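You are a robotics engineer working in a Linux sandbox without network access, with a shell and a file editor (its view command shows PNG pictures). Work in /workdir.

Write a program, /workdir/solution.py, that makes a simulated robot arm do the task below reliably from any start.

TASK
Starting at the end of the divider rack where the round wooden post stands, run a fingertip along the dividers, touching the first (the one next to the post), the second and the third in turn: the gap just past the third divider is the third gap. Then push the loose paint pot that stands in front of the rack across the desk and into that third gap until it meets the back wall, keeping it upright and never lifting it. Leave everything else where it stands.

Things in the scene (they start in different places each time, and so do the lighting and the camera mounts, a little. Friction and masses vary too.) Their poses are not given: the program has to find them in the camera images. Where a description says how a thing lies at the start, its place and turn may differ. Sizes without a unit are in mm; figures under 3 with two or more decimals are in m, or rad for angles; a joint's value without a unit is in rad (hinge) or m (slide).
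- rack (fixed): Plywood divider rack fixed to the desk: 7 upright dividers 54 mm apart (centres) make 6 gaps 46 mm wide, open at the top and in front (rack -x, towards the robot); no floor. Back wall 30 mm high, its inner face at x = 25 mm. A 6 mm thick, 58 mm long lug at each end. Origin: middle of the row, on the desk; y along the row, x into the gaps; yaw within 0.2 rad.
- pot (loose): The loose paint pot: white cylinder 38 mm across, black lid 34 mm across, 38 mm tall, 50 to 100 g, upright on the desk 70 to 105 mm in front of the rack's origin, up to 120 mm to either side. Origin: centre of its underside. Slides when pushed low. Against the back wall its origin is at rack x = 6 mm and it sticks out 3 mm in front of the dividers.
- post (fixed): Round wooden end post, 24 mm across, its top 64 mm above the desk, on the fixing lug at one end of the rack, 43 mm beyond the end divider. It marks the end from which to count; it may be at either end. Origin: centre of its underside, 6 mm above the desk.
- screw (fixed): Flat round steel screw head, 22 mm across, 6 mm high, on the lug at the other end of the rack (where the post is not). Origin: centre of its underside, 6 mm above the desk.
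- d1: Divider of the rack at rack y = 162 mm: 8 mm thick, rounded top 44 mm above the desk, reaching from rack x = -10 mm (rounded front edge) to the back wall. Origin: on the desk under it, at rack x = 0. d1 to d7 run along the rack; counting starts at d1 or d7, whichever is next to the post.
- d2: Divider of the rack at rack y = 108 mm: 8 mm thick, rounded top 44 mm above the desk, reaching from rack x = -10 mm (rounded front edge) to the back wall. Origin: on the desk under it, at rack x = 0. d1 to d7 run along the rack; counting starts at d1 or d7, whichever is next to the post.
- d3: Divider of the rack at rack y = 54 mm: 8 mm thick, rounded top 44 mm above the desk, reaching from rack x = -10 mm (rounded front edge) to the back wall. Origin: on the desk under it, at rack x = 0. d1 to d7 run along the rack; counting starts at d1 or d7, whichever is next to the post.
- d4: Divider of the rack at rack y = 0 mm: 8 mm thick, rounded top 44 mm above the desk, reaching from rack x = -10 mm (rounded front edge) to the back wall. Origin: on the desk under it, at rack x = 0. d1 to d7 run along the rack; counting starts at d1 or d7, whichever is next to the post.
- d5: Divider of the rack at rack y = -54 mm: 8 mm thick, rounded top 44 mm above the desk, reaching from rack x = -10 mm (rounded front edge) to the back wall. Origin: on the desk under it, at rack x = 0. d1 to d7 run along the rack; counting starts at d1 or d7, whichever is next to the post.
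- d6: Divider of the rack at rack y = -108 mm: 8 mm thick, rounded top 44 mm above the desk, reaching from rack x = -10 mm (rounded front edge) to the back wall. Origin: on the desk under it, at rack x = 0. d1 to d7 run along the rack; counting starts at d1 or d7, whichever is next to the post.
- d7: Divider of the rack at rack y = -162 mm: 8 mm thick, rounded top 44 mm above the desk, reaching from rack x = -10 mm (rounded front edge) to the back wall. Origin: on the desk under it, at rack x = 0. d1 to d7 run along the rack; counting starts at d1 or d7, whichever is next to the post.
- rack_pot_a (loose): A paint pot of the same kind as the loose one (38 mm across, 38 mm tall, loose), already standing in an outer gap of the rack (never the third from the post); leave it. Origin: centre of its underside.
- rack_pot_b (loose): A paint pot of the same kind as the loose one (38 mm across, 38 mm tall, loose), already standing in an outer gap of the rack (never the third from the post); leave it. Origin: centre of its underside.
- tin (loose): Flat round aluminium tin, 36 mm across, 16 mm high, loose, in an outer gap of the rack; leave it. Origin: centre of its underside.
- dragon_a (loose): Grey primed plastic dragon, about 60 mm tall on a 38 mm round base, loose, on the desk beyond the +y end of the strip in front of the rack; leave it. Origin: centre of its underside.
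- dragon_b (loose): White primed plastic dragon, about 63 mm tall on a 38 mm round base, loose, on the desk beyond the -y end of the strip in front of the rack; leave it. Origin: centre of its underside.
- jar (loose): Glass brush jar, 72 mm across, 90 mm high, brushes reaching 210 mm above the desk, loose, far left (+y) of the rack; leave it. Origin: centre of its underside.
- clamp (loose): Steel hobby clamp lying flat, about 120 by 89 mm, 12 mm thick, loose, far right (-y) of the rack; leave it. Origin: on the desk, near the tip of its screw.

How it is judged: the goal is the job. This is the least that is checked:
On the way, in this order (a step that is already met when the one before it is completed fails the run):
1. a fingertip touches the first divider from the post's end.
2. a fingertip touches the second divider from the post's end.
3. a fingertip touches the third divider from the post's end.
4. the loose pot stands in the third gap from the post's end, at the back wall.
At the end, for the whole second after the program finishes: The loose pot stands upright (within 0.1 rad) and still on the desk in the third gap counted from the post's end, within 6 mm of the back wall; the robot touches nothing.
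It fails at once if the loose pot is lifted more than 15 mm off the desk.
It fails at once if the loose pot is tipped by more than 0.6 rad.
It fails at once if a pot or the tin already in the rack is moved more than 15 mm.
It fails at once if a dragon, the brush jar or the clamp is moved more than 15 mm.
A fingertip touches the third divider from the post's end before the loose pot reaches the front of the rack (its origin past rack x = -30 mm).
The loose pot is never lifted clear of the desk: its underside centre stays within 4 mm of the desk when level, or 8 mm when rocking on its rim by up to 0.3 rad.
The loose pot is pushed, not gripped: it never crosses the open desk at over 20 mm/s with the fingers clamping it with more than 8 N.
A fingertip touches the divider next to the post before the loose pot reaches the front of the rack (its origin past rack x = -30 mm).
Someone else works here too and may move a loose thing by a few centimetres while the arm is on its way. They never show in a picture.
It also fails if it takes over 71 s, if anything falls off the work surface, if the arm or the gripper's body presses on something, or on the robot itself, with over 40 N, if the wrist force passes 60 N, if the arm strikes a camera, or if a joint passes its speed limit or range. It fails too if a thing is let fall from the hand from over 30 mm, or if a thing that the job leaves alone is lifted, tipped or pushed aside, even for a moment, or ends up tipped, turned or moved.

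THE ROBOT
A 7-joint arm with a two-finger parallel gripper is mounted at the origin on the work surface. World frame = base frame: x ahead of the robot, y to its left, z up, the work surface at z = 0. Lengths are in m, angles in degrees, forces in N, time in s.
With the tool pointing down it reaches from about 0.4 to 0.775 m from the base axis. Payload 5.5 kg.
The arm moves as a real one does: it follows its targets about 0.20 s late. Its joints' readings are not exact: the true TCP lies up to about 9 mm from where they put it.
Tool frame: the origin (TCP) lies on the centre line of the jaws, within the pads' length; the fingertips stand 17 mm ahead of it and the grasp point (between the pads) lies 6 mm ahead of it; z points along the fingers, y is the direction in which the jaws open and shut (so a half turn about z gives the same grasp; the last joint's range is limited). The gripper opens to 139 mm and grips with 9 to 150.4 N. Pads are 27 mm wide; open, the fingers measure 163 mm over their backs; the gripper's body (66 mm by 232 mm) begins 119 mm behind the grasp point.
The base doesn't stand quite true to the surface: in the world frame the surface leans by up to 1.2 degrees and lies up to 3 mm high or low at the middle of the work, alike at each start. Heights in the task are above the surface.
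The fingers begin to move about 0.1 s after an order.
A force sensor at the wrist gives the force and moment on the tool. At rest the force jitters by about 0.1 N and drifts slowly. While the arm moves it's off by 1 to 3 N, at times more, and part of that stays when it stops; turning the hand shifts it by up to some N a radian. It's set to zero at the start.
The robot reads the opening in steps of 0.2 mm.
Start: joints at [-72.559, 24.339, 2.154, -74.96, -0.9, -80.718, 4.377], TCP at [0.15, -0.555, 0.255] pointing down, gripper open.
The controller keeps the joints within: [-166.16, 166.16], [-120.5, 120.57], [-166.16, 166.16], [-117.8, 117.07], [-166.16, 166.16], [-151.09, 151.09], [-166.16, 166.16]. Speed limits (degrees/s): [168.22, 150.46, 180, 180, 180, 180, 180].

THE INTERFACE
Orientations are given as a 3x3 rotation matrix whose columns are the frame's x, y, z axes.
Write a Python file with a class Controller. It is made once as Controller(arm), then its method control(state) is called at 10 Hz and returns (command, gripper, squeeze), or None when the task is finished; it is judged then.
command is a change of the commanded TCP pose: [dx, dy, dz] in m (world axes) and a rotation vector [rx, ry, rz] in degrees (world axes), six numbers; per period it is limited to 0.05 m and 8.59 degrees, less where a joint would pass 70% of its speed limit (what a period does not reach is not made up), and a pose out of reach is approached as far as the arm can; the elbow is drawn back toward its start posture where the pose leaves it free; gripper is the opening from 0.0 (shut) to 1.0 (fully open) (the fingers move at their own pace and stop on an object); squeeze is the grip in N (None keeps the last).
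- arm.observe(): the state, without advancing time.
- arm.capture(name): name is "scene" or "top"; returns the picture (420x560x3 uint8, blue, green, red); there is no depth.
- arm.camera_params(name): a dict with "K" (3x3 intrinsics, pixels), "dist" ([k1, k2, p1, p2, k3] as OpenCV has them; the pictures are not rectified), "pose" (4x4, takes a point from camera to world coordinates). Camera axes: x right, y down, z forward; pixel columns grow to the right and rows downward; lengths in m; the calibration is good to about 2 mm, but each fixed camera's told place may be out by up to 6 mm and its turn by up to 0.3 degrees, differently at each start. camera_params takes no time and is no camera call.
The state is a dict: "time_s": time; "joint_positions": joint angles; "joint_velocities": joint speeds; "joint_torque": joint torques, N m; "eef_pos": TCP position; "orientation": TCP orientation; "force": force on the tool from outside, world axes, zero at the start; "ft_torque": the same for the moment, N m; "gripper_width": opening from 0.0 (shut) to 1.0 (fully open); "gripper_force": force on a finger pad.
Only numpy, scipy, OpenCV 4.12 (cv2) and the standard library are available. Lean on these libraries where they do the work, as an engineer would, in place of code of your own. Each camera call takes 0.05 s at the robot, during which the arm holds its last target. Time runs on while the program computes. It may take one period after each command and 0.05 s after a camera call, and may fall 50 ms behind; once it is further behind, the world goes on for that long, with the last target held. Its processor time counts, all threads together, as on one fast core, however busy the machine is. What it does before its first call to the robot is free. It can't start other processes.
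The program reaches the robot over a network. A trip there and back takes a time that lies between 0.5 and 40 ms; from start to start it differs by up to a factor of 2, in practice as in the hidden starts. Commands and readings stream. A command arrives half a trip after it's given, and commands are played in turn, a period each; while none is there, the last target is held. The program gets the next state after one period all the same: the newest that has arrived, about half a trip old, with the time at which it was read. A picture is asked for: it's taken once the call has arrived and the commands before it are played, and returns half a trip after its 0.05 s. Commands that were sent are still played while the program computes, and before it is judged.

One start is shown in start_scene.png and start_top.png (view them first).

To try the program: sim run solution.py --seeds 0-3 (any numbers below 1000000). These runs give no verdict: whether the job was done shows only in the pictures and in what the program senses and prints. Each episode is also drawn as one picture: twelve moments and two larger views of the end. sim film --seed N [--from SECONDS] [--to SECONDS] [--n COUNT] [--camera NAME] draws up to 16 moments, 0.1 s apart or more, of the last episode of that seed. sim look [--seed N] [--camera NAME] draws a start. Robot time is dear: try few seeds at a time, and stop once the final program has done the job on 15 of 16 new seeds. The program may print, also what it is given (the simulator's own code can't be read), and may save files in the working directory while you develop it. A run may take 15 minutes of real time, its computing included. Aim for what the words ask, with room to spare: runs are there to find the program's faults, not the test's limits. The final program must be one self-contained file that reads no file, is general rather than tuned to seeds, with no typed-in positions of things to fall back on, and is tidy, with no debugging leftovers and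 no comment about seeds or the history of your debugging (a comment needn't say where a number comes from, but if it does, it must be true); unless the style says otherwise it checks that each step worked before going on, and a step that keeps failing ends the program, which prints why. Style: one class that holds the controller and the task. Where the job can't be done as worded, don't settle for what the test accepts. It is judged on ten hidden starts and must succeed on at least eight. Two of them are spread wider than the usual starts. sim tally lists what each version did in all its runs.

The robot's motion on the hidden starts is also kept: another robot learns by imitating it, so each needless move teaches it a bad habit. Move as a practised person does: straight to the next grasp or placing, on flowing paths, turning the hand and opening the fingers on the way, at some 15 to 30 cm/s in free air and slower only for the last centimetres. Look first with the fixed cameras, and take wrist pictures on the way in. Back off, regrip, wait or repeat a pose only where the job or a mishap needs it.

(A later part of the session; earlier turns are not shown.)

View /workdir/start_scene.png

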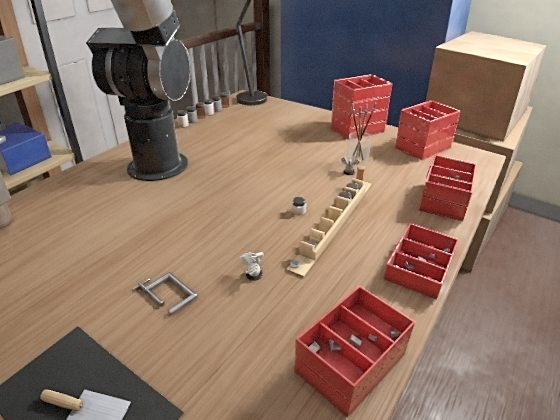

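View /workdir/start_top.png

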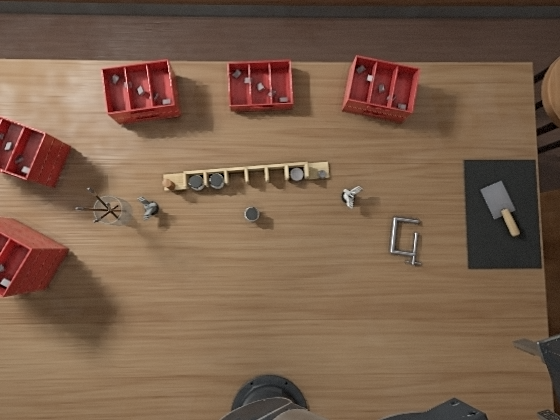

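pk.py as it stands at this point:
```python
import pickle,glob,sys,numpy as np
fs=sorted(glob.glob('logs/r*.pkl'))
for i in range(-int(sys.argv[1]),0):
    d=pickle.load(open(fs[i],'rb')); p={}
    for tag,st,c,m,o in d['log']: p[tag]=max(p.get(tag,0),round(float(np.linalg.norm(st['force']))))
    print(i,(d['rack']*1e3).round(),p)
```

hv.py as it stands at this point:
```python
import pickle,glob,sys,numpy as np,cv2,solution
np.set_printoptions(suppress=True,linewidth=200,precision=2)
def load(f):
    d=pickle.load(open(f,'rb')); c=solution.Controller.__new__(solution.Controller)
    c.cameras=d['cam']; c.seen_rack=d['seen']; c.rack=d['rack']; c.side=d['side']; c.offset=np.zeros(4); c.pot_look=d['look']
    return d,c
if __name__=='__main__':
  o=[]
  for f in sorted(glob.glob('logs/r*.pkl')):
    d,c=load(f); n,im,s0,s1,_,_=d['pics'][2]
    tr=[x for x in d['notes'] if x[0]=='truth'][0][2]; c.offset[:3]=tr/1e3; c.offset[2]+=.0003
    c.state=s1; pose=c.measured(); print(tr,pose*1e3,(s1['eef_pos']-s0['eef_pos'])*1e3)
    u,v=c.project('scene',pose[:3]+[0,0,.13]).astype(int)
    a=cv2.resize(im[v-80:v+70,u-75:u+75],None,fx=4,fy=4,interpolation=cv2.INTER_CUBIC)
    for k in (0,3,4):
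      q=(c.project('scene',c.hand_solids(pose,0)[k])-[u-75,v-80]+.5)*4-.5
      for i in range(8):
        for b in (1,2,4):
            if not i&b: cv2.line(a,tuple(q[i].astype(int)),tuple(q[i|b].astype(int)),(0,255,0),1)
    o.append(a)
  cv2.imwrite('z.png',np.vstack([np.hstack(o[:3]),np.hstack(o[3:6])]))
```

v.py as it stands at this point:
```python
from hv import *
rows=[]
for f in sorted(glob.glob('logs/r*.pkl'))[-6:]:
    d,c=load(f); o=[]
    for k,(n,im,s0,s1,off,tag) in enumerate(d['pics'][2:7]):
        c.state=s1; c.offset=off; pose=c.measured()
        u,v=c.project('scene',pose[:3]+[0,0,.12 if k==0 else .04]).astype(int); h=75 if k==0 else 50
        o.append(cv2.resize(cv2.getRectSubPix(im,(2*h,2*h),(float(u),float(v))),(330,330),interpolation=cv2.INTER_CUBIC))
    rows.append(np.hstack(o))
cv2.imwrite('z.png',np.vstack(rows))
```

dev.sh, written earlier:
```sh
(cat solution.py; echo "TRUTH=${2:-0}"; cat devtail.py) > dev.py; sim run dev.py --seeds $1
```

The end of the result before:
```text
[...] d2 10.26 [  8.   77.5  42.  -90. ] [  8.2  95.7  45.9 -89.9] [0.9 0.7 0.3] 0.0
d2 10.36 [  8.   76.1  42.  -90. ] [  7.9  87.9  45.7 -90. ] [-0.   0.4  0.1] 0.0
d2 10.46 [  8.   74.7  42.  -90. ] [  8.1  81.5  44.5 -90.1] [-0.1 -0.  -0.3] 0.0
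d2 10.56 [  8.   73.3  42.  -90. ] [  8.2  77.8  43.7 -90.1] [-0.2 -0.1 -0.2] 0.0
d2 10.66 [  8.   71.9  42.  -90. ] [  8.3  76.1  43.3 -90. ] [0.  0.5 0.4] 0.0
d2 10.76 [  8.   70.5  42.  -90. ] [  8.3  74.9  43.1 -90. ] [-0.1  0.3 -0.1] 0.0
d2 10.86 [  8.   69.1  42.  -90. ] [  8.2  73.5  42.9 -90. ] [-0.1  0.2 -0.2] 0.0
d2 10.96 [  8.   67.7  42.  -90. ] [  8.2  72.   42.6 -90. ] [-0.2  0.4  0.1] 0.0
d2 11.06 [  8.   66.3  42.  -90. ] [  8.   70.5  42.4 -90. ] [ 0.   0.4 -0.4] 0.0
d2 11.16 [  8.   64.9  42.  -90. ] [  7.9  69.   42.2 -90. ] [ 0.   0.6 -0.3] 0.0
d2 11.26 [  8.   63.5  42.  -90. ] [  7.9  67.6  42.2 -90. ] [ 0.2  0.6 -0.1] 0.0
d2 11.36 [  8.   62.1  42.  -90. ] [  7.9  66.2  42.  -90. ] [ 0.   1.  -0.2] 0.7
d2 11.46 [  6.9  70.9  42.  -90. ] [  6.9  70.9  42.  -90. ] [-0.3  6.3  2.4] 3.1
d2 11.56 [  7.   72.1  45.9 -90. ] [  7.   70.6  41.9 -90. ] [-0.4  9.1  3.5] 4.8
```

```bash
cd /workdir; sh dev.sh 20-27 | grep -v -e drawn -e stroke -e hand; python3 pk.py 8
```

```text
seed 20: ran (18.44 s, 0.08 s of it while the program computed)
  peaks (forces smoothed over 0.04 s; joint_speed as a share of its limit): {'wrist_N': 15.35, 'joint_speed': 0.33}
  printed:
    0.0 survey [545.83 -21.72   9.88] 1 [-102. -108.]
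    10.13 pot True [-102. -108.] [ 7.56 99.17] (0.97, 1.0, array([-102., -108.]))
    11.6 pot True [-102. -108.] [ -97.83 -105.61] (0.92, 0.7, array([-102., -108.]))
    14.77 pot True [-38.  25.] [-39.84  27.16] (0.79, 0.7, array([-38.,  25.]))
    16.37 push None 2.4
    17.13 home None (np.float32(0.06061113), np.float32(0.20673074))
    Done: the pot stands in the third gap, at the back wall.
seed 21: ran (17.24 s, 0.08 s of it while the program computed)
  peaks (forces smoothed over 0.04 s; joint_speed as a share of its limit): {'wrist_N': 17.03, 'joint_speed': 0.35}
  printed:
    0.0 survey [ 508.04   57.03 -166.84] 1 [-98.  84.]
    10.23 pot True [-98.  84.] [ 6.85 42.01] (0.98, 1.0, array([-98.,  84.]))
    11.4 pot True [-99.  85.] [-93.81  85.77] (0.89, 1.0, array([-99.,  85.]))
    13.57 pot True [-39.  25.] [-39.35  25.8 ] (0.65, 0.58, array([-39.,  25.]))
    15.17 push None 1.9
    15.93 home None (np.float32(0.06658948), np.float32(0.2176495))
    Done: the pot stands in the third gap, at the back wall.
seed 22: ran (18.31 s, 0.07 s of it while the program computed)
  peaks (forces smoothed over 0.04 s; joint_speed as a share of its limit): {'wrist_N': 15.5, 'joint_speed': 0.34}
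  printed:
    0.0 survey [642.83   4.99  59.79] 1 [-94. -68.]
    10.53 pot True [-94. -68.] [ 7.24 99.32] (0.98, 1.0, array([-94., -68.]))
    11.88 pot True [-94. -68.] [-90.69 -66.08] (0.88, 0.65, array([-94., -68.]))
    14.55 pot True [-40.  28.] [-38.73  27.56] (0.78, 0.69, array([-40.,  28.]))
    16.25 push None 0.5
    17.01 home None (np.float32(0.07866938), np.float32(0.19590637))
    Done: the pot stands in the third gap, at the back wall.
seed 23: ran (16.06 s, 0.08 s of it while the program computed)
  peaks (forces smoothed over 0.04 s; joint_speed as a share of its limit): {'wrist_N': 11.37, 'joint_speed': 0.32}
  printed:
    0.0 survey [ 607.19  -21.84 -161.85] -1 [-89. -49.]
    9.24 pot True [-89. -49.] [  8.51 -42.09] (0.95, 1.0, array([-89., -49.]))
    10.62 pot True [-89. -49.] [-86.93 -50.39] (0.97, 0.95, array([-89., -49.]))
    12.18 pot True [-42. -26.] [-39.59 -28.5 ] (0.72, 0.64, array([-42., -26.]))
    13.98 push None -0.1
    14.75 home None (np.float32(0.050233692), np.float32(0.14587009))
    Done: the pot stands in the third gap, at the back wall.
seed 24: ran (17.16 s, 0.07 s of it while the program computed)
  peaks (forces smoothed over 0.04 s; joint_speed as a share of its limit): {'wrist_N': 12.56, 'joint_speed': 0.33}
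  printed:
    0.0 survey [672.97  36.19   4.94] -1 [-103.   71.]
    9.24 pot True [-103.   71.] [  7.78 -98.79] (0.84, 0.64, array([-103.,   71.]))
    10.61 pot True [-103.   71.] [-99.06  69.26] (0.91, 1.0, array([-103.,   71.]))
    13.28 pot True [-43. -30.] [-40.02 -28.25] (0.62, 0.61, array([-43., -30.]))
    15.08 push None -0.6
    15.85 home None (np.float32(0.0078038075), np.float32(0.17534478))
    Done: the pot stands in the third gap, at the back wall.
seed 25: ran (16.33 s, 0.08 s of it while the program computed)
  peaks (forces smoothed over 0.04 s; joint_speed as a share of its limit): {'wrist_N': 13.15, 'joint_speed': 0.36}
  printed:
    0.0 survey [ 580.3  -136.92  -51.38] -1 [-77. -84.]
    9.23 pot True [-77. -84.] [  8.03 -41.49] (0.98, 1.0, array([-77., -84.]))
    10.19 pot True [-77. -84.] [-70.64 -86.06] (0.93, 0.76, array([-77., -84.]))
    12.36 pot True [-38. -26.] [-37.17 -26.6 ] (0.8, 0.66, array([-38., -26.]))
    14.26 push None -0.3
    15.03 home None (np.float32(0.037029825), np.float32(0.21603425))
    Done: the pot stands in the third gap, at the back wall.
seed 26: ran (18.34 s, 0.07 s of it while the program computed)
  peaks (forces smoothed over 0.04 s; joint_speed as a share of its limit): {'wrist_N': 14.48, 'joint_speed': 0.36}
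  printed:
    0.0 survey [660.05   8.63  83.97] 1 [-86. -71.]
    10.53 pot True [-85. -71.] [ 7.87 99.04] (0.9, 1.0, array([-85., -71.]))
    11.9 pot True [-86. -71.] [-81.64 -69.14] (0.84, 0.58, array([-86., -71.]))
    14.57 pot True [-38.  24.] [-39.13  27.38] (0.78, 0.73, array([-38.,  24.]))
    16.27 push None 1.1
    17.03 home None (np.float32(0.042971086), np.float32(0.27812666))
    Done: the pot stands in the third gap, at the back wall.
seed 27: ran (16.03 s, 0.18 s of it while the program computed)
  peaks (forces smoothed over 0.04 s; joint_speed as a share of its limit): {'wrist_N': 13.8, 'joint_speed': 0.34}
  printed:
    0.0 survey [ 545.55 -113.87  -70.37] -1 [-73. -47.]
    9.24 pot True [-73. -47.] [  8.34 -41.52] (0.88, 0.77, array([-73., -47.]))
    10.56 pot True [-72. -47.] [-71.53 -49.89] (0.95, 0.96, array([-72., -47.]))
    12.17 pot True [-37. -27.] [-36.72 -26.48] (0.68, 0.63, array([-37., -27.]))
    13.97 push None 0.4
    14.73 home None (np.float32(0.025523638), np.float32(0.19606707))
    Done: the pot stands in the third gap, at the back wall.
8 run
-8 [ 607.  -22. -162.] {'start': 3, 'd0': 13, 'd1': 11, 'd2': 9, 'behind': 6, 'push': 3, 'back': 10}
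-7 [ 508.   57. -167.] {'start': 2, 'd0': 18, 'd1': 16, 'd2': 13, 'behind': 8, 'push': 2, 'back': 9}
-6 [643.   5.  60.] {'start': 3, 'd0': 15, 'd1': 16, 'd2': 9, 'behind': 9, 'push': 2, 'back': 7}
-5 [546. -22.  10.] {'start': 3, 'd0': 14, 'd1': 16, 'd2': 8, 'behind': 6, 'push': 4, 'back': 9}
-4 [673.  36.   5.] {'start': 2, 'd0': 13, 'd1': 12, 'd2': 7, 'behind': 6, 'push': 2, 'back': 7}
-3 [ 580. -137.  -51.] {'start': 3, 'd0': 14, 'd1': 12, 'd2': 7, 'behind': 5, 'push': 2, 'back': 11}
-2 [ 546. -114.  -70.] {'start': 3, 'd0': 15, 'd1': 13, 'd2': 9, 'behind': 5, 'push': 2, 'back': 11}
-1 [660.   9.  84.] {'start': 3, 'd0': 15, 'd1': 15, 'd2': 6, 'behind': 7, 'push': 2, 'back': 10}
```

```bash
cd /workdir; cat > v.py <<'E'
from hv import *
rows=[]
for f in sorted(glob.glob('logs/r*.pkl'))[-int(sys.argv[1]):][:int(sys.argv[2])]:
    d,c=load(f); a=d['pics'][1][1]; b=d['pics'][-1][1]
    g=lambda x:cv2.cvtColor(x,cv2.COLOR_BGR2GRAY)
    o=np.dstack([g(b),g(b),g(a)])[120:340,110:430]
    rows.append(cv2.resize(o,None,fx=1.5,fy=1.5,interpolation=cv2.INTER_CUBIC))
cv2.imwrite('z.png',np.vstack([np.hstack(rows[i:i+4]) for i in range(0,len(rows),4)]))
E
python3 v.py 20 20
```

View /workdir/z.png

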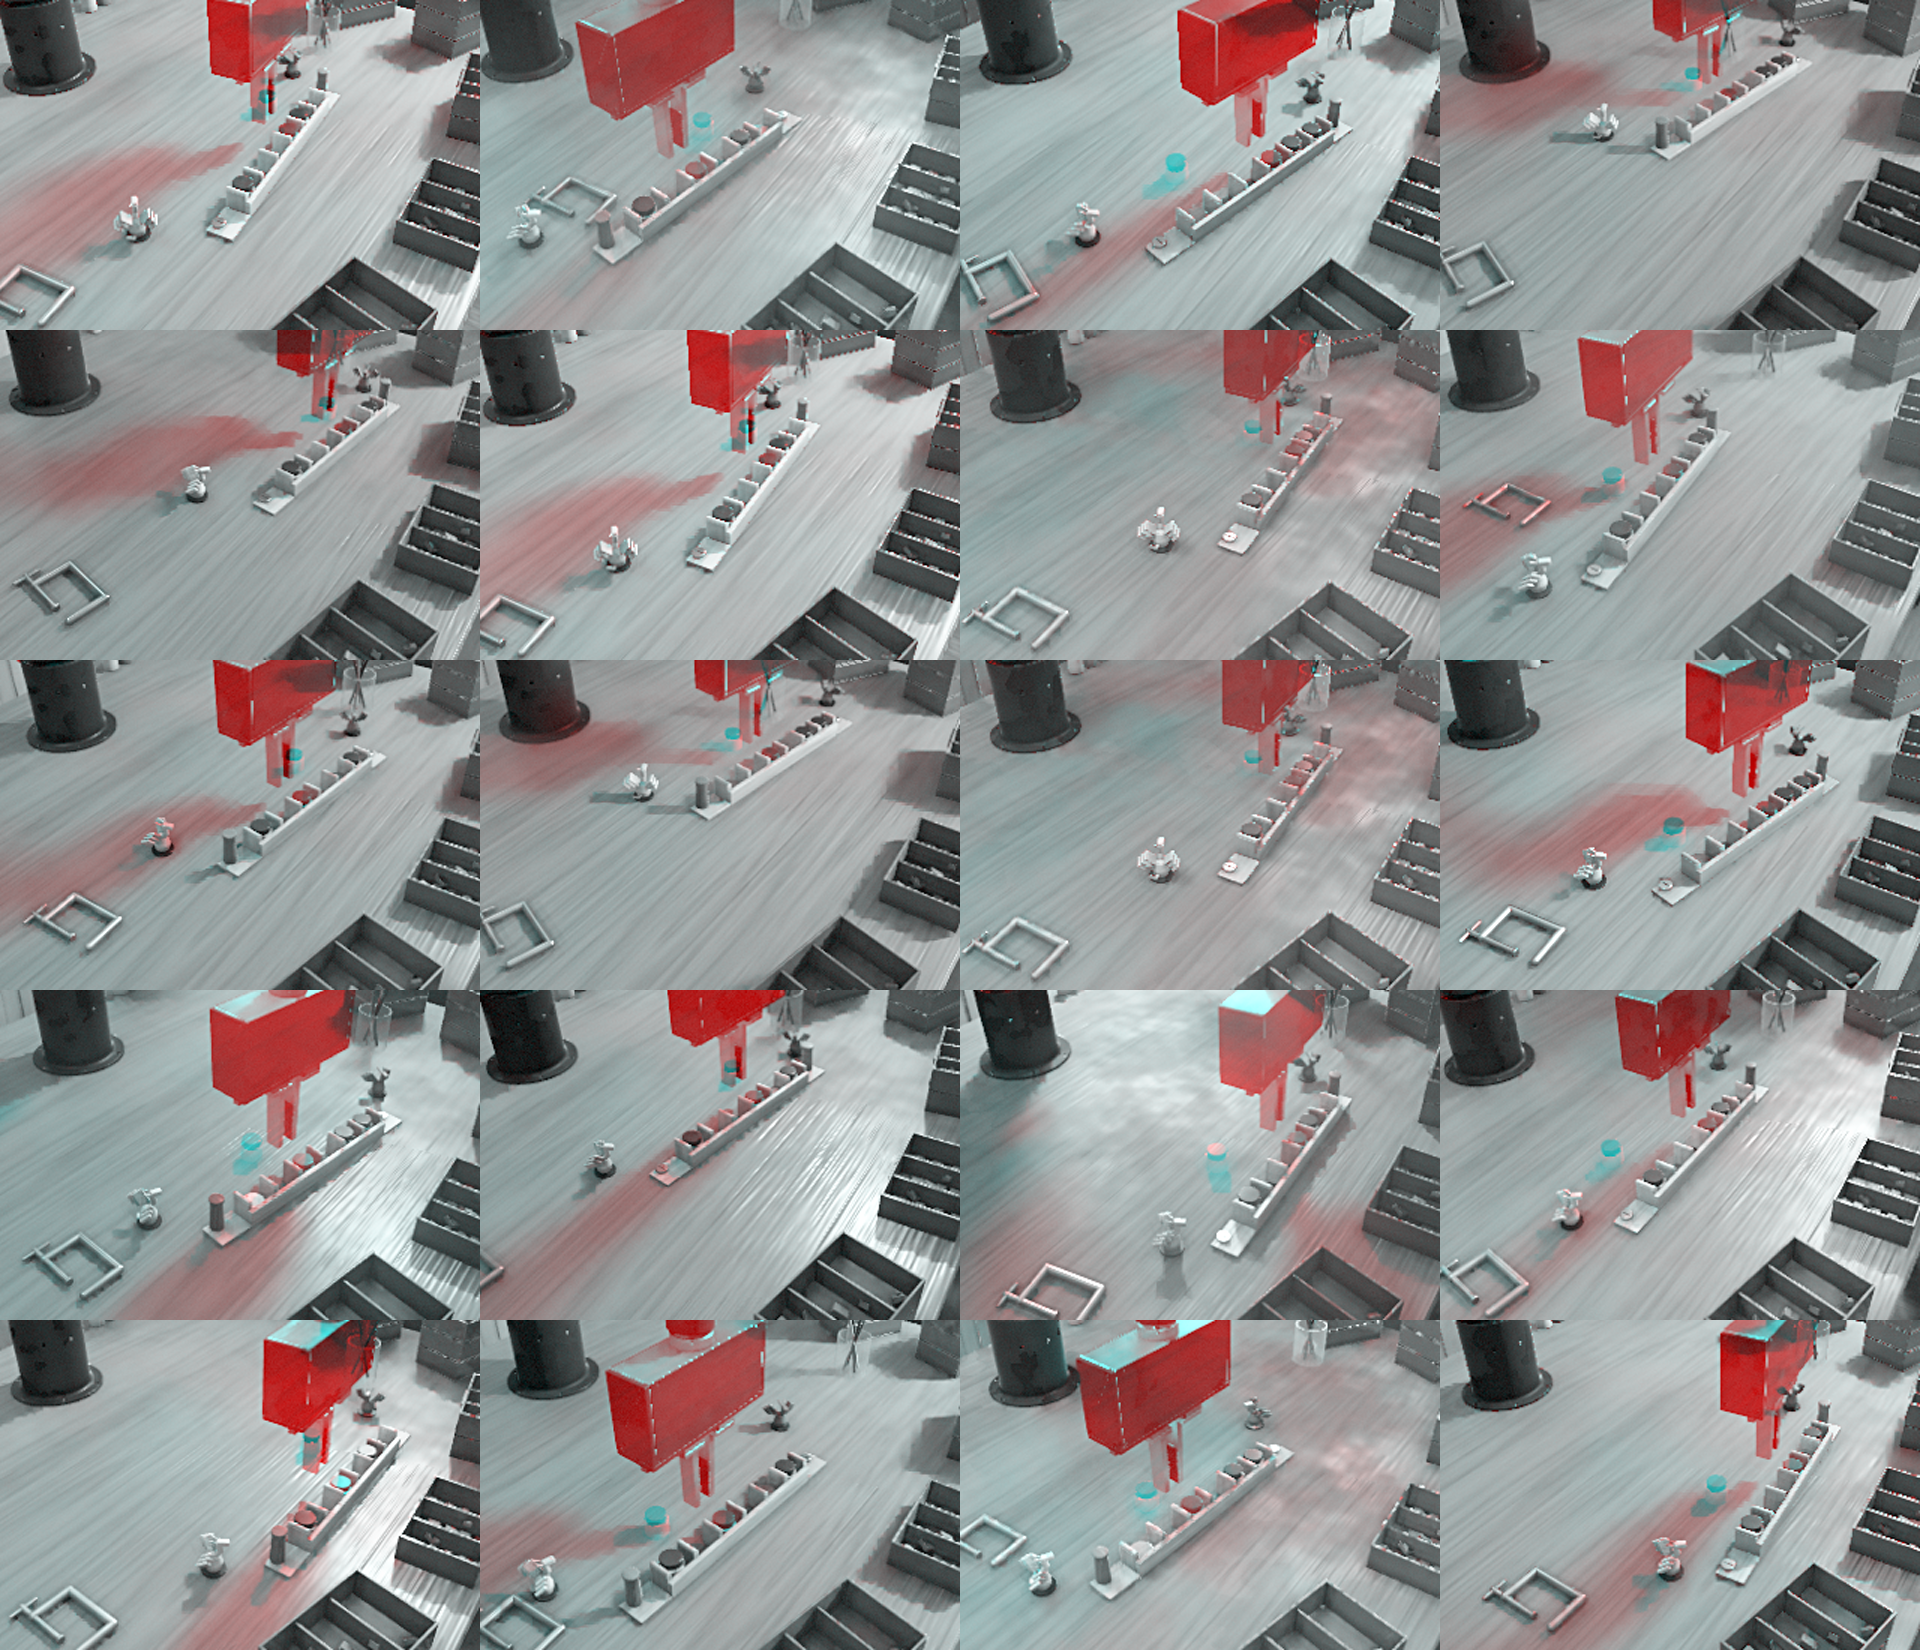

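```bash
cd /workdir; cat > v.py <<'E'
from hv import *
R=[]
for f in sorted(glob.glob('logs/r*.pkl')):
    d=pickle.load(open(f,'rb'))
    q=np.array([l[1]['joint_positions'] for l in d['log']]); p=np.array([l[1]['eef_pos'] for l in d['log']]); r=np.hypot(p[:,0],p[:,1])
    i=q[:,3].argmin()
    print(d['rack'],r.min().round(3),r.max().round(3),'at q4min',r[i].round(3),p[i,2].round(3),q[i].round(),'max|q|',np.abs(q).max(0).round())
E
python3 v.py
```

```text
[ 0.6   0.04 -0.2 ] 0.521 0.612 at q4min 0.529 0.035 [   0.   30.    9. -103.   -6.  -48.   39.] max|q| [ 73.  40.  11. 103.   7.  81. 107.]
[0.53 0.14 0.18] 0.387 0.579 at q4min 0.389 0.02 [  36.   27.  -21. -117.   15.  -38.  -95.] max|q| [ 73.  38.  32. 117.  22.  81.  95.]
[ 0.56 -0.04  0.03] 0.392 0.61 at q4min 0.394 0.021 [  12.   26.  -18. -117.   13.  -38.   73.] max|q| [ 73.  37.  21. 117.  13.  81.  84.]
[ 0.6   0.06 -0.17] 0.442 0.613 at q4min 0.444 0.02 [  20.   27.   -7. -113.    5.  -40.  110.] max|q| [ 73.  40.  12. 113.   8.  81. 117.]
[ 0.58 -0.1  -0.16] 0.409 0.615 at q4min 0.411 0.021 [   3.   26.  -11. -117.    8.  -38.   86.] max|q| [ 73.  38.  13. 117.   8.  81.  90.]
[ 0.59 -0.14 -0.05] 0.445 0.62 at q4min 0.447 0.022 [  -8.   27.   -7. -113.    5.  -41.   75.] max|q| [ 73.  40.  11. 113.   8.  81. 102.]
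[ 0.51  0.03 -0.11] 0.395 0.575 at q4min 0.395 0.044 [  24.   22.  -13. -117.    8.  -41.   40.] max|q| [ 73.  29.  14. 117.   9.  81.  97.]
[0.59 0.07 0.11] 0.477 0.622 at q4min 0.477 0.037 [  19.   26.    4. -110.   -2.  -44.   59.] max|q| [ 73.  38.  11. 110.   6.  81. 113.]
[ 0.59  0.15 -0.09] 0.535 0.69 at q4min 0.562 0.036 [ 13.  32.  13. -99.  -9. -50.  39.] max|q| [ 73.  45.  14.  99.   9.  81. 130.]
[0.56 0.03 0.11] 0.484 0.585 at q4min 0.492 0.036 [   3.   26.    8. -109.   -5.  -45.   20.] max|q| [ 73.  34.  11. 109.   6.  81. 110.]
[ 0.54 -0.1  -0.14] 0.468 0.587 at q4min 0.482 0.038 [ -15.   26.    6. -110.   -4.  -44.   22.] max|q| [ 73.  34.   9. 110.   6.  81.  87.]
[ 0.6  -0.05 -0.19] 0.504 0.656 at q4min 0.506 0.039 [  -7.   31.   -7. -102.    5.  -47.  -72.] max|q| [ 73.  40.  27. 102.  15.  81.  76.]
[ 0.5   0.16 -0.13] 0.395 0.575 at q4min 0.395 0.044 [  39.   22.  -14. -117.    8.  -41.   33.] max|q| [ 73.  31.  14. 117.   9.  81. 114.]
[ 0.59  0.15 -0.09] 0.535 0.69 at q4min 0.562 0.036 [ 13.  32.  13. -99.  -9. -50.  40.] max|q| [ 73.  45.  13.  99.   9.  81. 130.]
[0.56 0.03 0.11] 0.484 0.585 at q4min 0.492 0.036 [   3.   26.    8. -109.   -5.  -45.   20.] max|q| [ 73.  36.  11. 109.   6.  81. 110.]
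[0.59 0.07 0.11] 0.476 0.622 at q4min 0.476 0.037 [  20.   26.    4. -110.   -2.  -44.   59.] max|q| [ 73.  38.  11. 110.   6.  81. 113.]
[ 0.51 -0.08  0.15] 0.453 0.575 at q4min 0.457 0.038 [  -4.   28.  -13. -108.    9.  -44.  -85.] max|q| [ 73.  34.  26. 108.  18.  81. 105.]
[ 0.57  0.06 -0.1 ] 0.497 0.584 at q4min 0.503 0.037 [   2.   27.    8. -108.   -5.  -46.   29.] max|q| [ 73.  36.  10. 108.   6.  81. 102.]
[ 0.5   0.16 -0.13] 0.396 0.575 at q4min 0.396 0.044 [  39.   22.  -13. -117.    8.  -41.   33.] max|q| [ 73.  31.  14. 117.   8.  81. 115.]
[0.59 0.07 0.11] 0.477 0.622 at q4min 0.477 0.037 [  19.   26.    4. -110.   -2.  -44.   58.] max|q| [ 73.  38.  11. 110.   6.  81. 113.]
[ 0.63  0.01 -0.18] 0.547 0.694 at q4min 0.548 0.038 [ -6.  34.  -4. -96.   3. -50. -75.] max|q| [73. 44. 28. 96. 17. 81. 76.]
[ 0.61 -0.02 -0.16] 0.484 0.617 at q4min 0.485 0.039 [   6.   31.  -13. -103.    9.  -47.  -25.] max|q| [ 73.  39.  26. 103.  14.  81.  90.]
[ 0.51  0.06 -0.17] 0.441 0.582 at q4min 0.441 0.038 [  27.   23.    0. -115.   -0.  -42.   84.] max|q| [ 73.  34.   9. 115.   5.  81. 128.]
[0.64 0.   0.06] 0.546 0.665 at q4min 0.554 0.037 [ -3.  35.  -5. -94.   4. -51. -75.] max|q| [73. 42. 28. 94. 16. 81. 82.]
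[ 0.55 -0.02  0.01] 0.462 0.575 at q4min 0.462 0.037 [  -1.   28.  -10. -109.    7.  -44.  -82.] max|q| [ 73.  35.  26. 109.  17.  81.  89.]
[0.67 0.04 0.  ] 0.57 0.695 at q4min 0.57 0.037 [ 13.  34.   5. -95.  -4. -52.  79.] max|q| [73. 45. 14. 95. 11. 81. 92.]
[ 0.58 -0.14 -0.05] 0.538 0.653 at q4min 0.543 0.039 [-16.  34.  -5. -96.   4. -50. -78.] max|q| [ 73.  39.  27.  96.  15.  81. 106.]
[ 0.55 -0.11 -0.07] 0.468 0.607 at q4min 0.469 0.04 [  -7.   30.  -14. -106.    9.  -46.  -52.] max|q| [ 73.  35.  26. 106.  13.  81. 106.]
[0.66 0.01 0.08] 0.549 0.682 at q4min 0.587 0.038 [ -4.  38.  -3. -89.   2. -53. -78.] max|q| [73. 44. 29. 89. 17. 81. 83.]
```

```bash
cd /workdir; cat > v2.py <<'E'
from hv import *
for i in map(int,sys.argv[1:]):
    d=pickle.load(open(sorted(glob.glob('logs/r*.pkl'))[i],'rb')); print(d['rack'])
    for tag,st,c,m,o in d['log']:
        r=np.hypot(*st['eef_pos'][:2])
        if r<.435 : print(tag,round(st['time_s'],1),round(r,3),c*1e3,m*1e3,np.degrees(st['orientation'][:2,2]),st['joint_positions'][3].round(2),st['gripper_force'].__round__(1))
E
python3 v2.py 18 1
```

```text
[ 0.5   0.16 -0.13]
behind 18.6 0.434 [-117.91  -18.6    62.24 -225.95] [ -84.65  -22.18   71.79 -597.79] [-0.02 -0.07] -113.56 0.0
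behind 18.7 0.425 [-126.9   -17.92   56.29 -125.03] [ -94.83  -21.24   69.91 -477.9 ] [ 0.02 -0.09] -114.99 0.0
behind 18.8 0.416 [-129.84  -17.7    50.    -92.06] [-105.06  -20.19   67.37 -360.05] [ 0.07 -0.03] -116.11 0.0
push 18.9 0.408 [-129.84  -17.7    42.58  -92.06] [-120.4   -18.33   60.79 -189.  ] [0.14 0.06] -116.81 0.0
push 19.1 0.399 [-129.84  -17.7    31.87  -92.06] [-126.59  -17.66   55.22 -130.2 ] [ 0.06 -0.  ] -117.26 0.0
push 19.1 0.397 [-129.77  -17.71   22.21  -92.06] [-128.8   -16.91   50.43 -103.84] [0.06 0.01] -117.32 0.0
push 19.2 0.397 [-127.37  -17.96   17.01  -92.06] [-128.69  -16.54   43.85  -95.53] [0.17 0.14] -117.35 0.0
push 19.4 0.397 [-123.75  -18.34   17.    -92.06] [-129.12  -17.03   34.29  -93.18] [0.1  0.12] -117.4 0.0
push 19.4 0.396 [-120.22  -18.71   17.    -92.06] [-129.59  -18.26   24.54  -91.8 ] [-0.09 -0.08] -117.44 0.0
push 19.6 0.396 [-113.66  -19.4    17.    -92.06] [-129.03  -19.26   18.6   -90.52] [-0.26 -0.2 ] -117.4 0.0
push 19.6 0.399 [-105.77  -20.23   17.    -92.06] [-125.44  -19.01   17.45  -90.51] [-0.15 -0.11] -117.09 0.1
push 19.8 0.405 [-97.87 -21.05  17.   -92.06] [-119.05  -18.76   18.16  -91.62] [0.14 0.03] -116.56 0.1
push 19.9 0.41 [-89.98 -21.88  17.   -92.06] [-112.08  -19.53   18.49  -92.72] [0.24 0.06] -115.82 0.1
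push 19.9 0.416 [-82.09 -22.71  17.   -92.06] [-105.27  -20.39   18.    -92.9 ] [0.17 0.03] -114.94 0.2
push 20.1 0.422 [-74.2  -23.53  17.   -92.06] [-98.08 -21.34  17.44 -93.22] [0.08 0.01] -114.01 0.2
push 20.1 0.428 [-66.87 -24.83  17.   -73.29] [-90.59 -22.09  17.19 -93.63] [0.04 0.01] -113.05 0.2
push 20.2 0.435 [-61.48 -27.02  17.     0.  ] [-82.84 -22.86  17.19 -93.06] [0.03 0.01] -112.07 0.2
[0.53 0.14 0.18]
truth 21.6 0.432 [-167.49   -0.36   60.   1570.8 ] [-126.28   -6.42   61.45 1571.75] [0.01 0.01] -111.93 0.0
truth 21.7 0.415 [-170.    -0.    60.  1570.8] [-143.37   -3.82   61.82 1571.98] [0.06 0.05] -114.21 0.0
truth 21.8 0.402 [-170.     -0.     57.91 1570.8 ] [-156.02   -2.05   61.91 1570.6 ] [0.09 0.08] -115.66 0.0
truth 21.9 0.395 [-170.     -0.     51.66 1570.8 ] [-164.09   -0.8    61.55 1571.42] [0.07 0.07] -116.41 0.0
truth 22.0 0.391 [-170.     -0.     42.62 1570.8 ] [-167.41    0.09   60.66 1572.18] [0.1  0.09] -116.72 0.0
truth 22.1 0.391 [-170.    -0.    33.5 1570.8] [-168.12    0.3    58.   1571.53] [0.17 0.16] -116.85 0.0
truth 22.2 0.39 [-170.     -0.     24.38 1570.8 ] [-168.69   -0.02   51.89 1570.32] [0.14 0.17] -116.97 0.0
truth 22.3 0.389 [-170.     -0.     15.34 1570.8 ] [-169.74   -0.35   43.18 1569.75] [-0.   0.1] -117.09 0.0
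truth 22.4 0.388 [-170.     -0.      9.09 1570.8 ] [-170.46   -0.29   33.78 1570.12] [-0.11  0.05] -117.18 0.0
truth 22.5 0.388 [-170.    -0.     7.  1570.8] [-170.64   -0.18   24.74 1570.69] [-0.13  0.03] -117.24 0.0
truth 22.6 0.388 [-170.    -0.     7.  1570.8] [-170.86   -0.22   16.6  1570.92] [-0.15  0.  ] -117.3 0.0
truth 22.7 0.388 [-170.    -0.     7.  1570.8] [-171.09   -0.4    10.75 1570.92] [-0.17 -0.04] -117.33 0.0
truth 22.8 0.388 [-170.    -0.     6.5 1570.8] [-170.82   -0.45    8.17 1570.97] [-0.13 -0.03] -117.34 0.0
truth 22.9 0.389 [-170.    -0.     6.  1570.8] [-170.1    -0.28    7.86 1570.83] [-0.01  0.04] -117.34 0.0
truth 23.0 0.389 [-170.    -0.     5.5 1570.8] [-169.56   -0.18    7.89 1570.59] [0.07 0.1 ] -117.34 0.0
truth 23.1 0.389 [-170.    -0.     5.  1570.8] [-169.41   -0.14    7.53 1570.45] [0.09 0.11] -117.34 0.0
truth 23.2 0.389 [-170.    -0.     4.5 1570.8] [-169.64   -0.26    6.76 1570.57] [0.06 0.08] -117.35 0.0
truth 23.3 0.389 [-170.    -0.     4.  1570.8] [-169.96   -0.38    5.97 1570.55] [0.02 0.05] -117.36 0.0
truth 23.4 0.389 [-170.    -0.     3.5 1570.8] [-170.02   -0.32    5.36 1570.74] [0.   0.05] -117.35 0.0
truth 23.5 0.389 [-170.    -0.     3.  1570.8] [-170.08   -0.37    4.84 1570.63] [-0.    0.04] -117.36 0.0
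truth 23.6 0.389 [-170.    -0.     2.5 1570.8] [-170.04   -0.32    4.35 1570.73] [0.   0.04] -117.36 0.0
truth 23.7 0.389 [-170.    -0.     2.  1570.8] [-170.03   -0.31    3.87 1570.76] [0.   0.04] -117.36 0.0
truth 23.8 0.389 [-170.    -0.     1.5 1570.8] [-170.08   -0.31    3.33 1570.83] [-0.    0.04] -117.36 0.0
truth 23.9 0.389 [-170.    -0.     1.  1570.8] [-170.06   -0.32    2.82 1570.75] [-0.    0.04] -117.37 0.0
truth 24.0 0.389 [-170.    -0.     0.5 1570.8] [-170.02   -0.29    2.36 1570.8 ] [0.   0.04] -117.37 0.0
truth 24.1 0.389 [-170.    -0.    -0.  1570.8] [-170.04   -0.33    1.83 1570.76] [0.   0.04] -117.37 0.0
truth 24.2 0.389 [-170.    -0.    -0.5 1570.8] [-170.06   -0.28    1.31 1570.77] [-0.    0.04] -117.37 0.0
truth 24.3 0.389 [-170.     -0.      1.51 1570.8 ] [-170.08   -0.32    0.86 1570.83] [-0.    0.04] -117.37 6.7
truth 24.4 0.389 [-170.     -0.      7.51 1570.8 ] [-170.08   -0.36    0.78 1570.65] [0.   0.05] -117.36 17.4
truth 24.5 0.389 [-170.     -0.     16.34 1570.8 ] [-170.08   -0.37    0.86 1570.53] [0.02 0.05] -117.35 7.0
truth 24.6 0.388 [-170.     -0.     25.28 1570.8 ] [-171.12   -0.54    1.81 1570.36] [-0.1  -0.01] -117.29 0.0
truth 24.7 0.387 [-170.     -0.     34.22 1570.8 ] [-171.89   -0.94    6.87 1570.09] [-0.22 -0.09] -117.0 0.0
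truth 24.8 0.388 [-170.     -0.     43.16 1570.8 ] [-170.69   -0.62   15.48 1570.45] [-0.09 -0.02] -116.54 0.0
truth 24.9 0.389 [-170.     -0.     51.99 1570.8 ] [-169.83   -0.18   24.92 1570.83] [0.03 0.07] -116.04 0.0
truth 25.0 0.389 [-170.      0.     57.99 1570.8 ] [-169.56    0.05   34.03 1571.13] [0.07 0.1 ] -115.53 0.0
truth 25.1 0.389 [-170.    -0.    60.  1570.8] [-169.69    0.03   42.71 1571.21] [0.05 0.08] -114.99 0.0
behind 25.2 0.389 [-169.83   -0.18   62.18 1567.89] [-169.41    0.07   54.8  1571.22] [0.06 0.08] -114.49 0.0
behind 25.3 0.389 [-167.64   -2.54   67.44 1530.04] [-169.52    0.01   58.42 1571.15] [0.08 0.1 ] -114.0 0.0
behind 25.4 0.389 [-161.97   -8.65   71.87 1431.97] [-170.06   -0.3    60.09 1569.52] [-0.01  0.05] -113.85 0.0
behind 25.5 0.389 [-155.47  -15.65   73.88 1319.51] [-169.79   -1.25   62.75 1554.77] [-0.09  0.01] -113.51 0.0
behind 25.6 0.392 [-148.98  -22.65   74.48 1207.2 ] [-166.52   -4.27   67.6  1508.33] [0.02 0.02] -112.7 0.0
behind 25.7 0.397 [-142.49  -29.64   74.15 1094.93] [-160.9    -8.44   72.32 1428.53] [0.18 0.13] -111.54 0.0
behind 25.8 0.403 [-136.    -36.64   73.03  982.69] [-154.96  -14.55   74.64 1329.01] [0.2  0.14] -110.25 0.0
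behind 25.9 0.409 [-129.51  -43.63   71.13  870.48] [-149.06  -21.51   75.21 1221.19] [0.14 0.09] -108.95 0.0
behind 26.0 0.415 [-123.03  -50.61   68.27  758.35] [-142.79  -28.5    74.93 1110.6 ] [0.11 0.06] -107.68 0.0
behind 26.1 0.421 [-116.55  -57.59   63.92  646.38] [-136.4   -35.43   73.89  999.08] [0.11 0.04] -106.46 0.0
behind 26.2 0.428 [-110.96  -63.61   57.05  549.62] [-129.86  -42.42   72.1   887.11] [0.11 0.04] -105.29 0.0
behind 26.3 0.435 [-109.24  -65.46   50.    519.98] [-123.33  -49.43   69.24  775.29] [0.12 0.03] -104.19 0.0
```

```bash
cd /workdir; cat > probe3.py <<'E'
import numpy as np
from scipy.spatial.transform import Rotation as Rot
np.set_printoptions(suppress=True,precision=1,linewidth=200)
class Controller:
    def __init__(s,arm):
        s.st=arm.observe(); s.p=s.st['eef_pos'].copy(); s.R=s.st['orientation'].copy(); s.g=s.run(); s.x=np.array([.575,-1.306,.255,0])
    def move(s,x,T):
        x0=s.x; n=int(T*10); s.x=np.array(x)
        for i in range(1,n+6):
            u=min(i/n,1); u=u*u*(3-2*u); r,a,z,l=x0+(s.x-x0)*u
            p=np.array([r*np.cos(a),r*np.sin(a),z]); R=Rot.from_euler('xyz',[np.pi,l,a]).as_matrix()
            c=np.r_[p-s.p,np.degrees(Rot.from_matrix(R@s.R.T).as_rotvec())]; s.p=p; s.R=R
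            yield c,0.1,20
        print(x,(s.st['eef_pos']-s.p)*1e3,np.degrees(Rot.from_matrix(s.st['orientation']@s.R.T).as_rotvec()),s.st['joint_positions'])
    def run(s):
        yield from s.move([.42,-.9,.034,0],2)
        for r,l in((.39,.022),(.36,.09),(.33,.155),(.31,.2),(.36,.05),(.38,0),(.36,0)): yield from s.move([r,-.9,.034,l],.6)
        yield from s.move([.74,-.9,.075,0],2)
        for r,l in((.77,0),(.8,-.08),(.8,0),(.82,0)): yield from s.move([r,-.9,.075,l],.6)
    def control(s,st):
        s.st=st; return next(s.g,None)
E
sim run probe3.py --seeds 0
```

```text
seed 0: ran (18.42 s)
  peaks (forces smoothed over 0.04 s; joint_speed as a share of its limit): {'wrist_N': 1.12, 'joint_speed': 0.27}
  printed:
    [0.42, -0.9, 0.034, 0] [-0.6 -0.3  0.5] [-0.  -0.  -0.1] [ -42.3   23.    -5.4 -116.7    3.2  -40.4    1.9]
    [0.39, -0.9, 0.034, 0.022] [ 0.1 -0.7  0.3] [-0. -0. -0.] [ -35.2   23.8  -13.9 -117.2    8.6  -41.1   -3. ]
    [0.36, -0.9, 0.034, 0.09] [ 0.1 -0.5  0.3] [-0. -0. -0.] [ -34.6   24.2  -14.7 -117.3    8.9  -44.7   -3.3]
    [0.33, -0.9, 0.034, 0.155] [ 0.1 -0.5  0.3] [-0.1 -0.  -0. ] [ -33.3   25.   -16.3 -117.3    9.8  -47.9   -4.3]
    [0.31, -0.9, 0.034, 0.2] [ 0.1 -0.4  0.3] [-0. -0. -0.] [ -32.5   25.7  -17.4 -117.3   10.4  -50.    -4.9]
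    [0.36, -0.9, 0.034, 0.05] [ 0.1 -0.4  0.5] [-0.  -0.1 -0. ] [ -28.    25.4  -22.7 -117.5   14.4  -42.6   -8.3]
    [0.38, -0.9, 0.034, 0] [-0.2 -0.2  0.1] [-0.  0. -0.] [ -27.6   25.4  -23.1 -117.5   15.2  -39.9   -8.9]
    [0.36, -0.9, 0.034, 0] [ 0.2 -0.7  0.4] [-0.1 -0.1 -0. ] [ -19.8   28.1  -33.2 -117.6   23.3  -40.6  -16.2]
    [0.74, -0.9, 0.075, 0] [ 0.4 -0.2  0.6] [-0. -0.  0.] [-46.2  54.2  -6.3 -50.9   5.3 -75.2   0.2]
    [0.77, -0.9, 0.075, 0] [ 0.2 -0.5  0.1] [-0.1 -0.   0. ] [-49.3  57.    1.3 -43.6  -1.1 -79.3   3.2]
    [0.8, -0.9, 0.075, -0.08] [-0.1 -0.2  0.1] [-0. -0. -0.] [-50.3  55.6   4.1 -46.4  -3.8 -73.5   4.3]
    [0.8, -0.9, 0.075, 0] [ 0.  -0.3 -0. ] [-0. -0.  0.] [-51.8  60.9  10.2 -34.5  -9.  -85.    5.6]
    [0.82, -0.9, 0.075, 0] [-0.1 -0.3 -0.2] [-0.  0.  0.] [-52.2  65.5  15.4 -24.3 -14.  -90.9   5.7]
seed 0 drawn, picture: /workdir/pics/film_44_0.png
1 run
```

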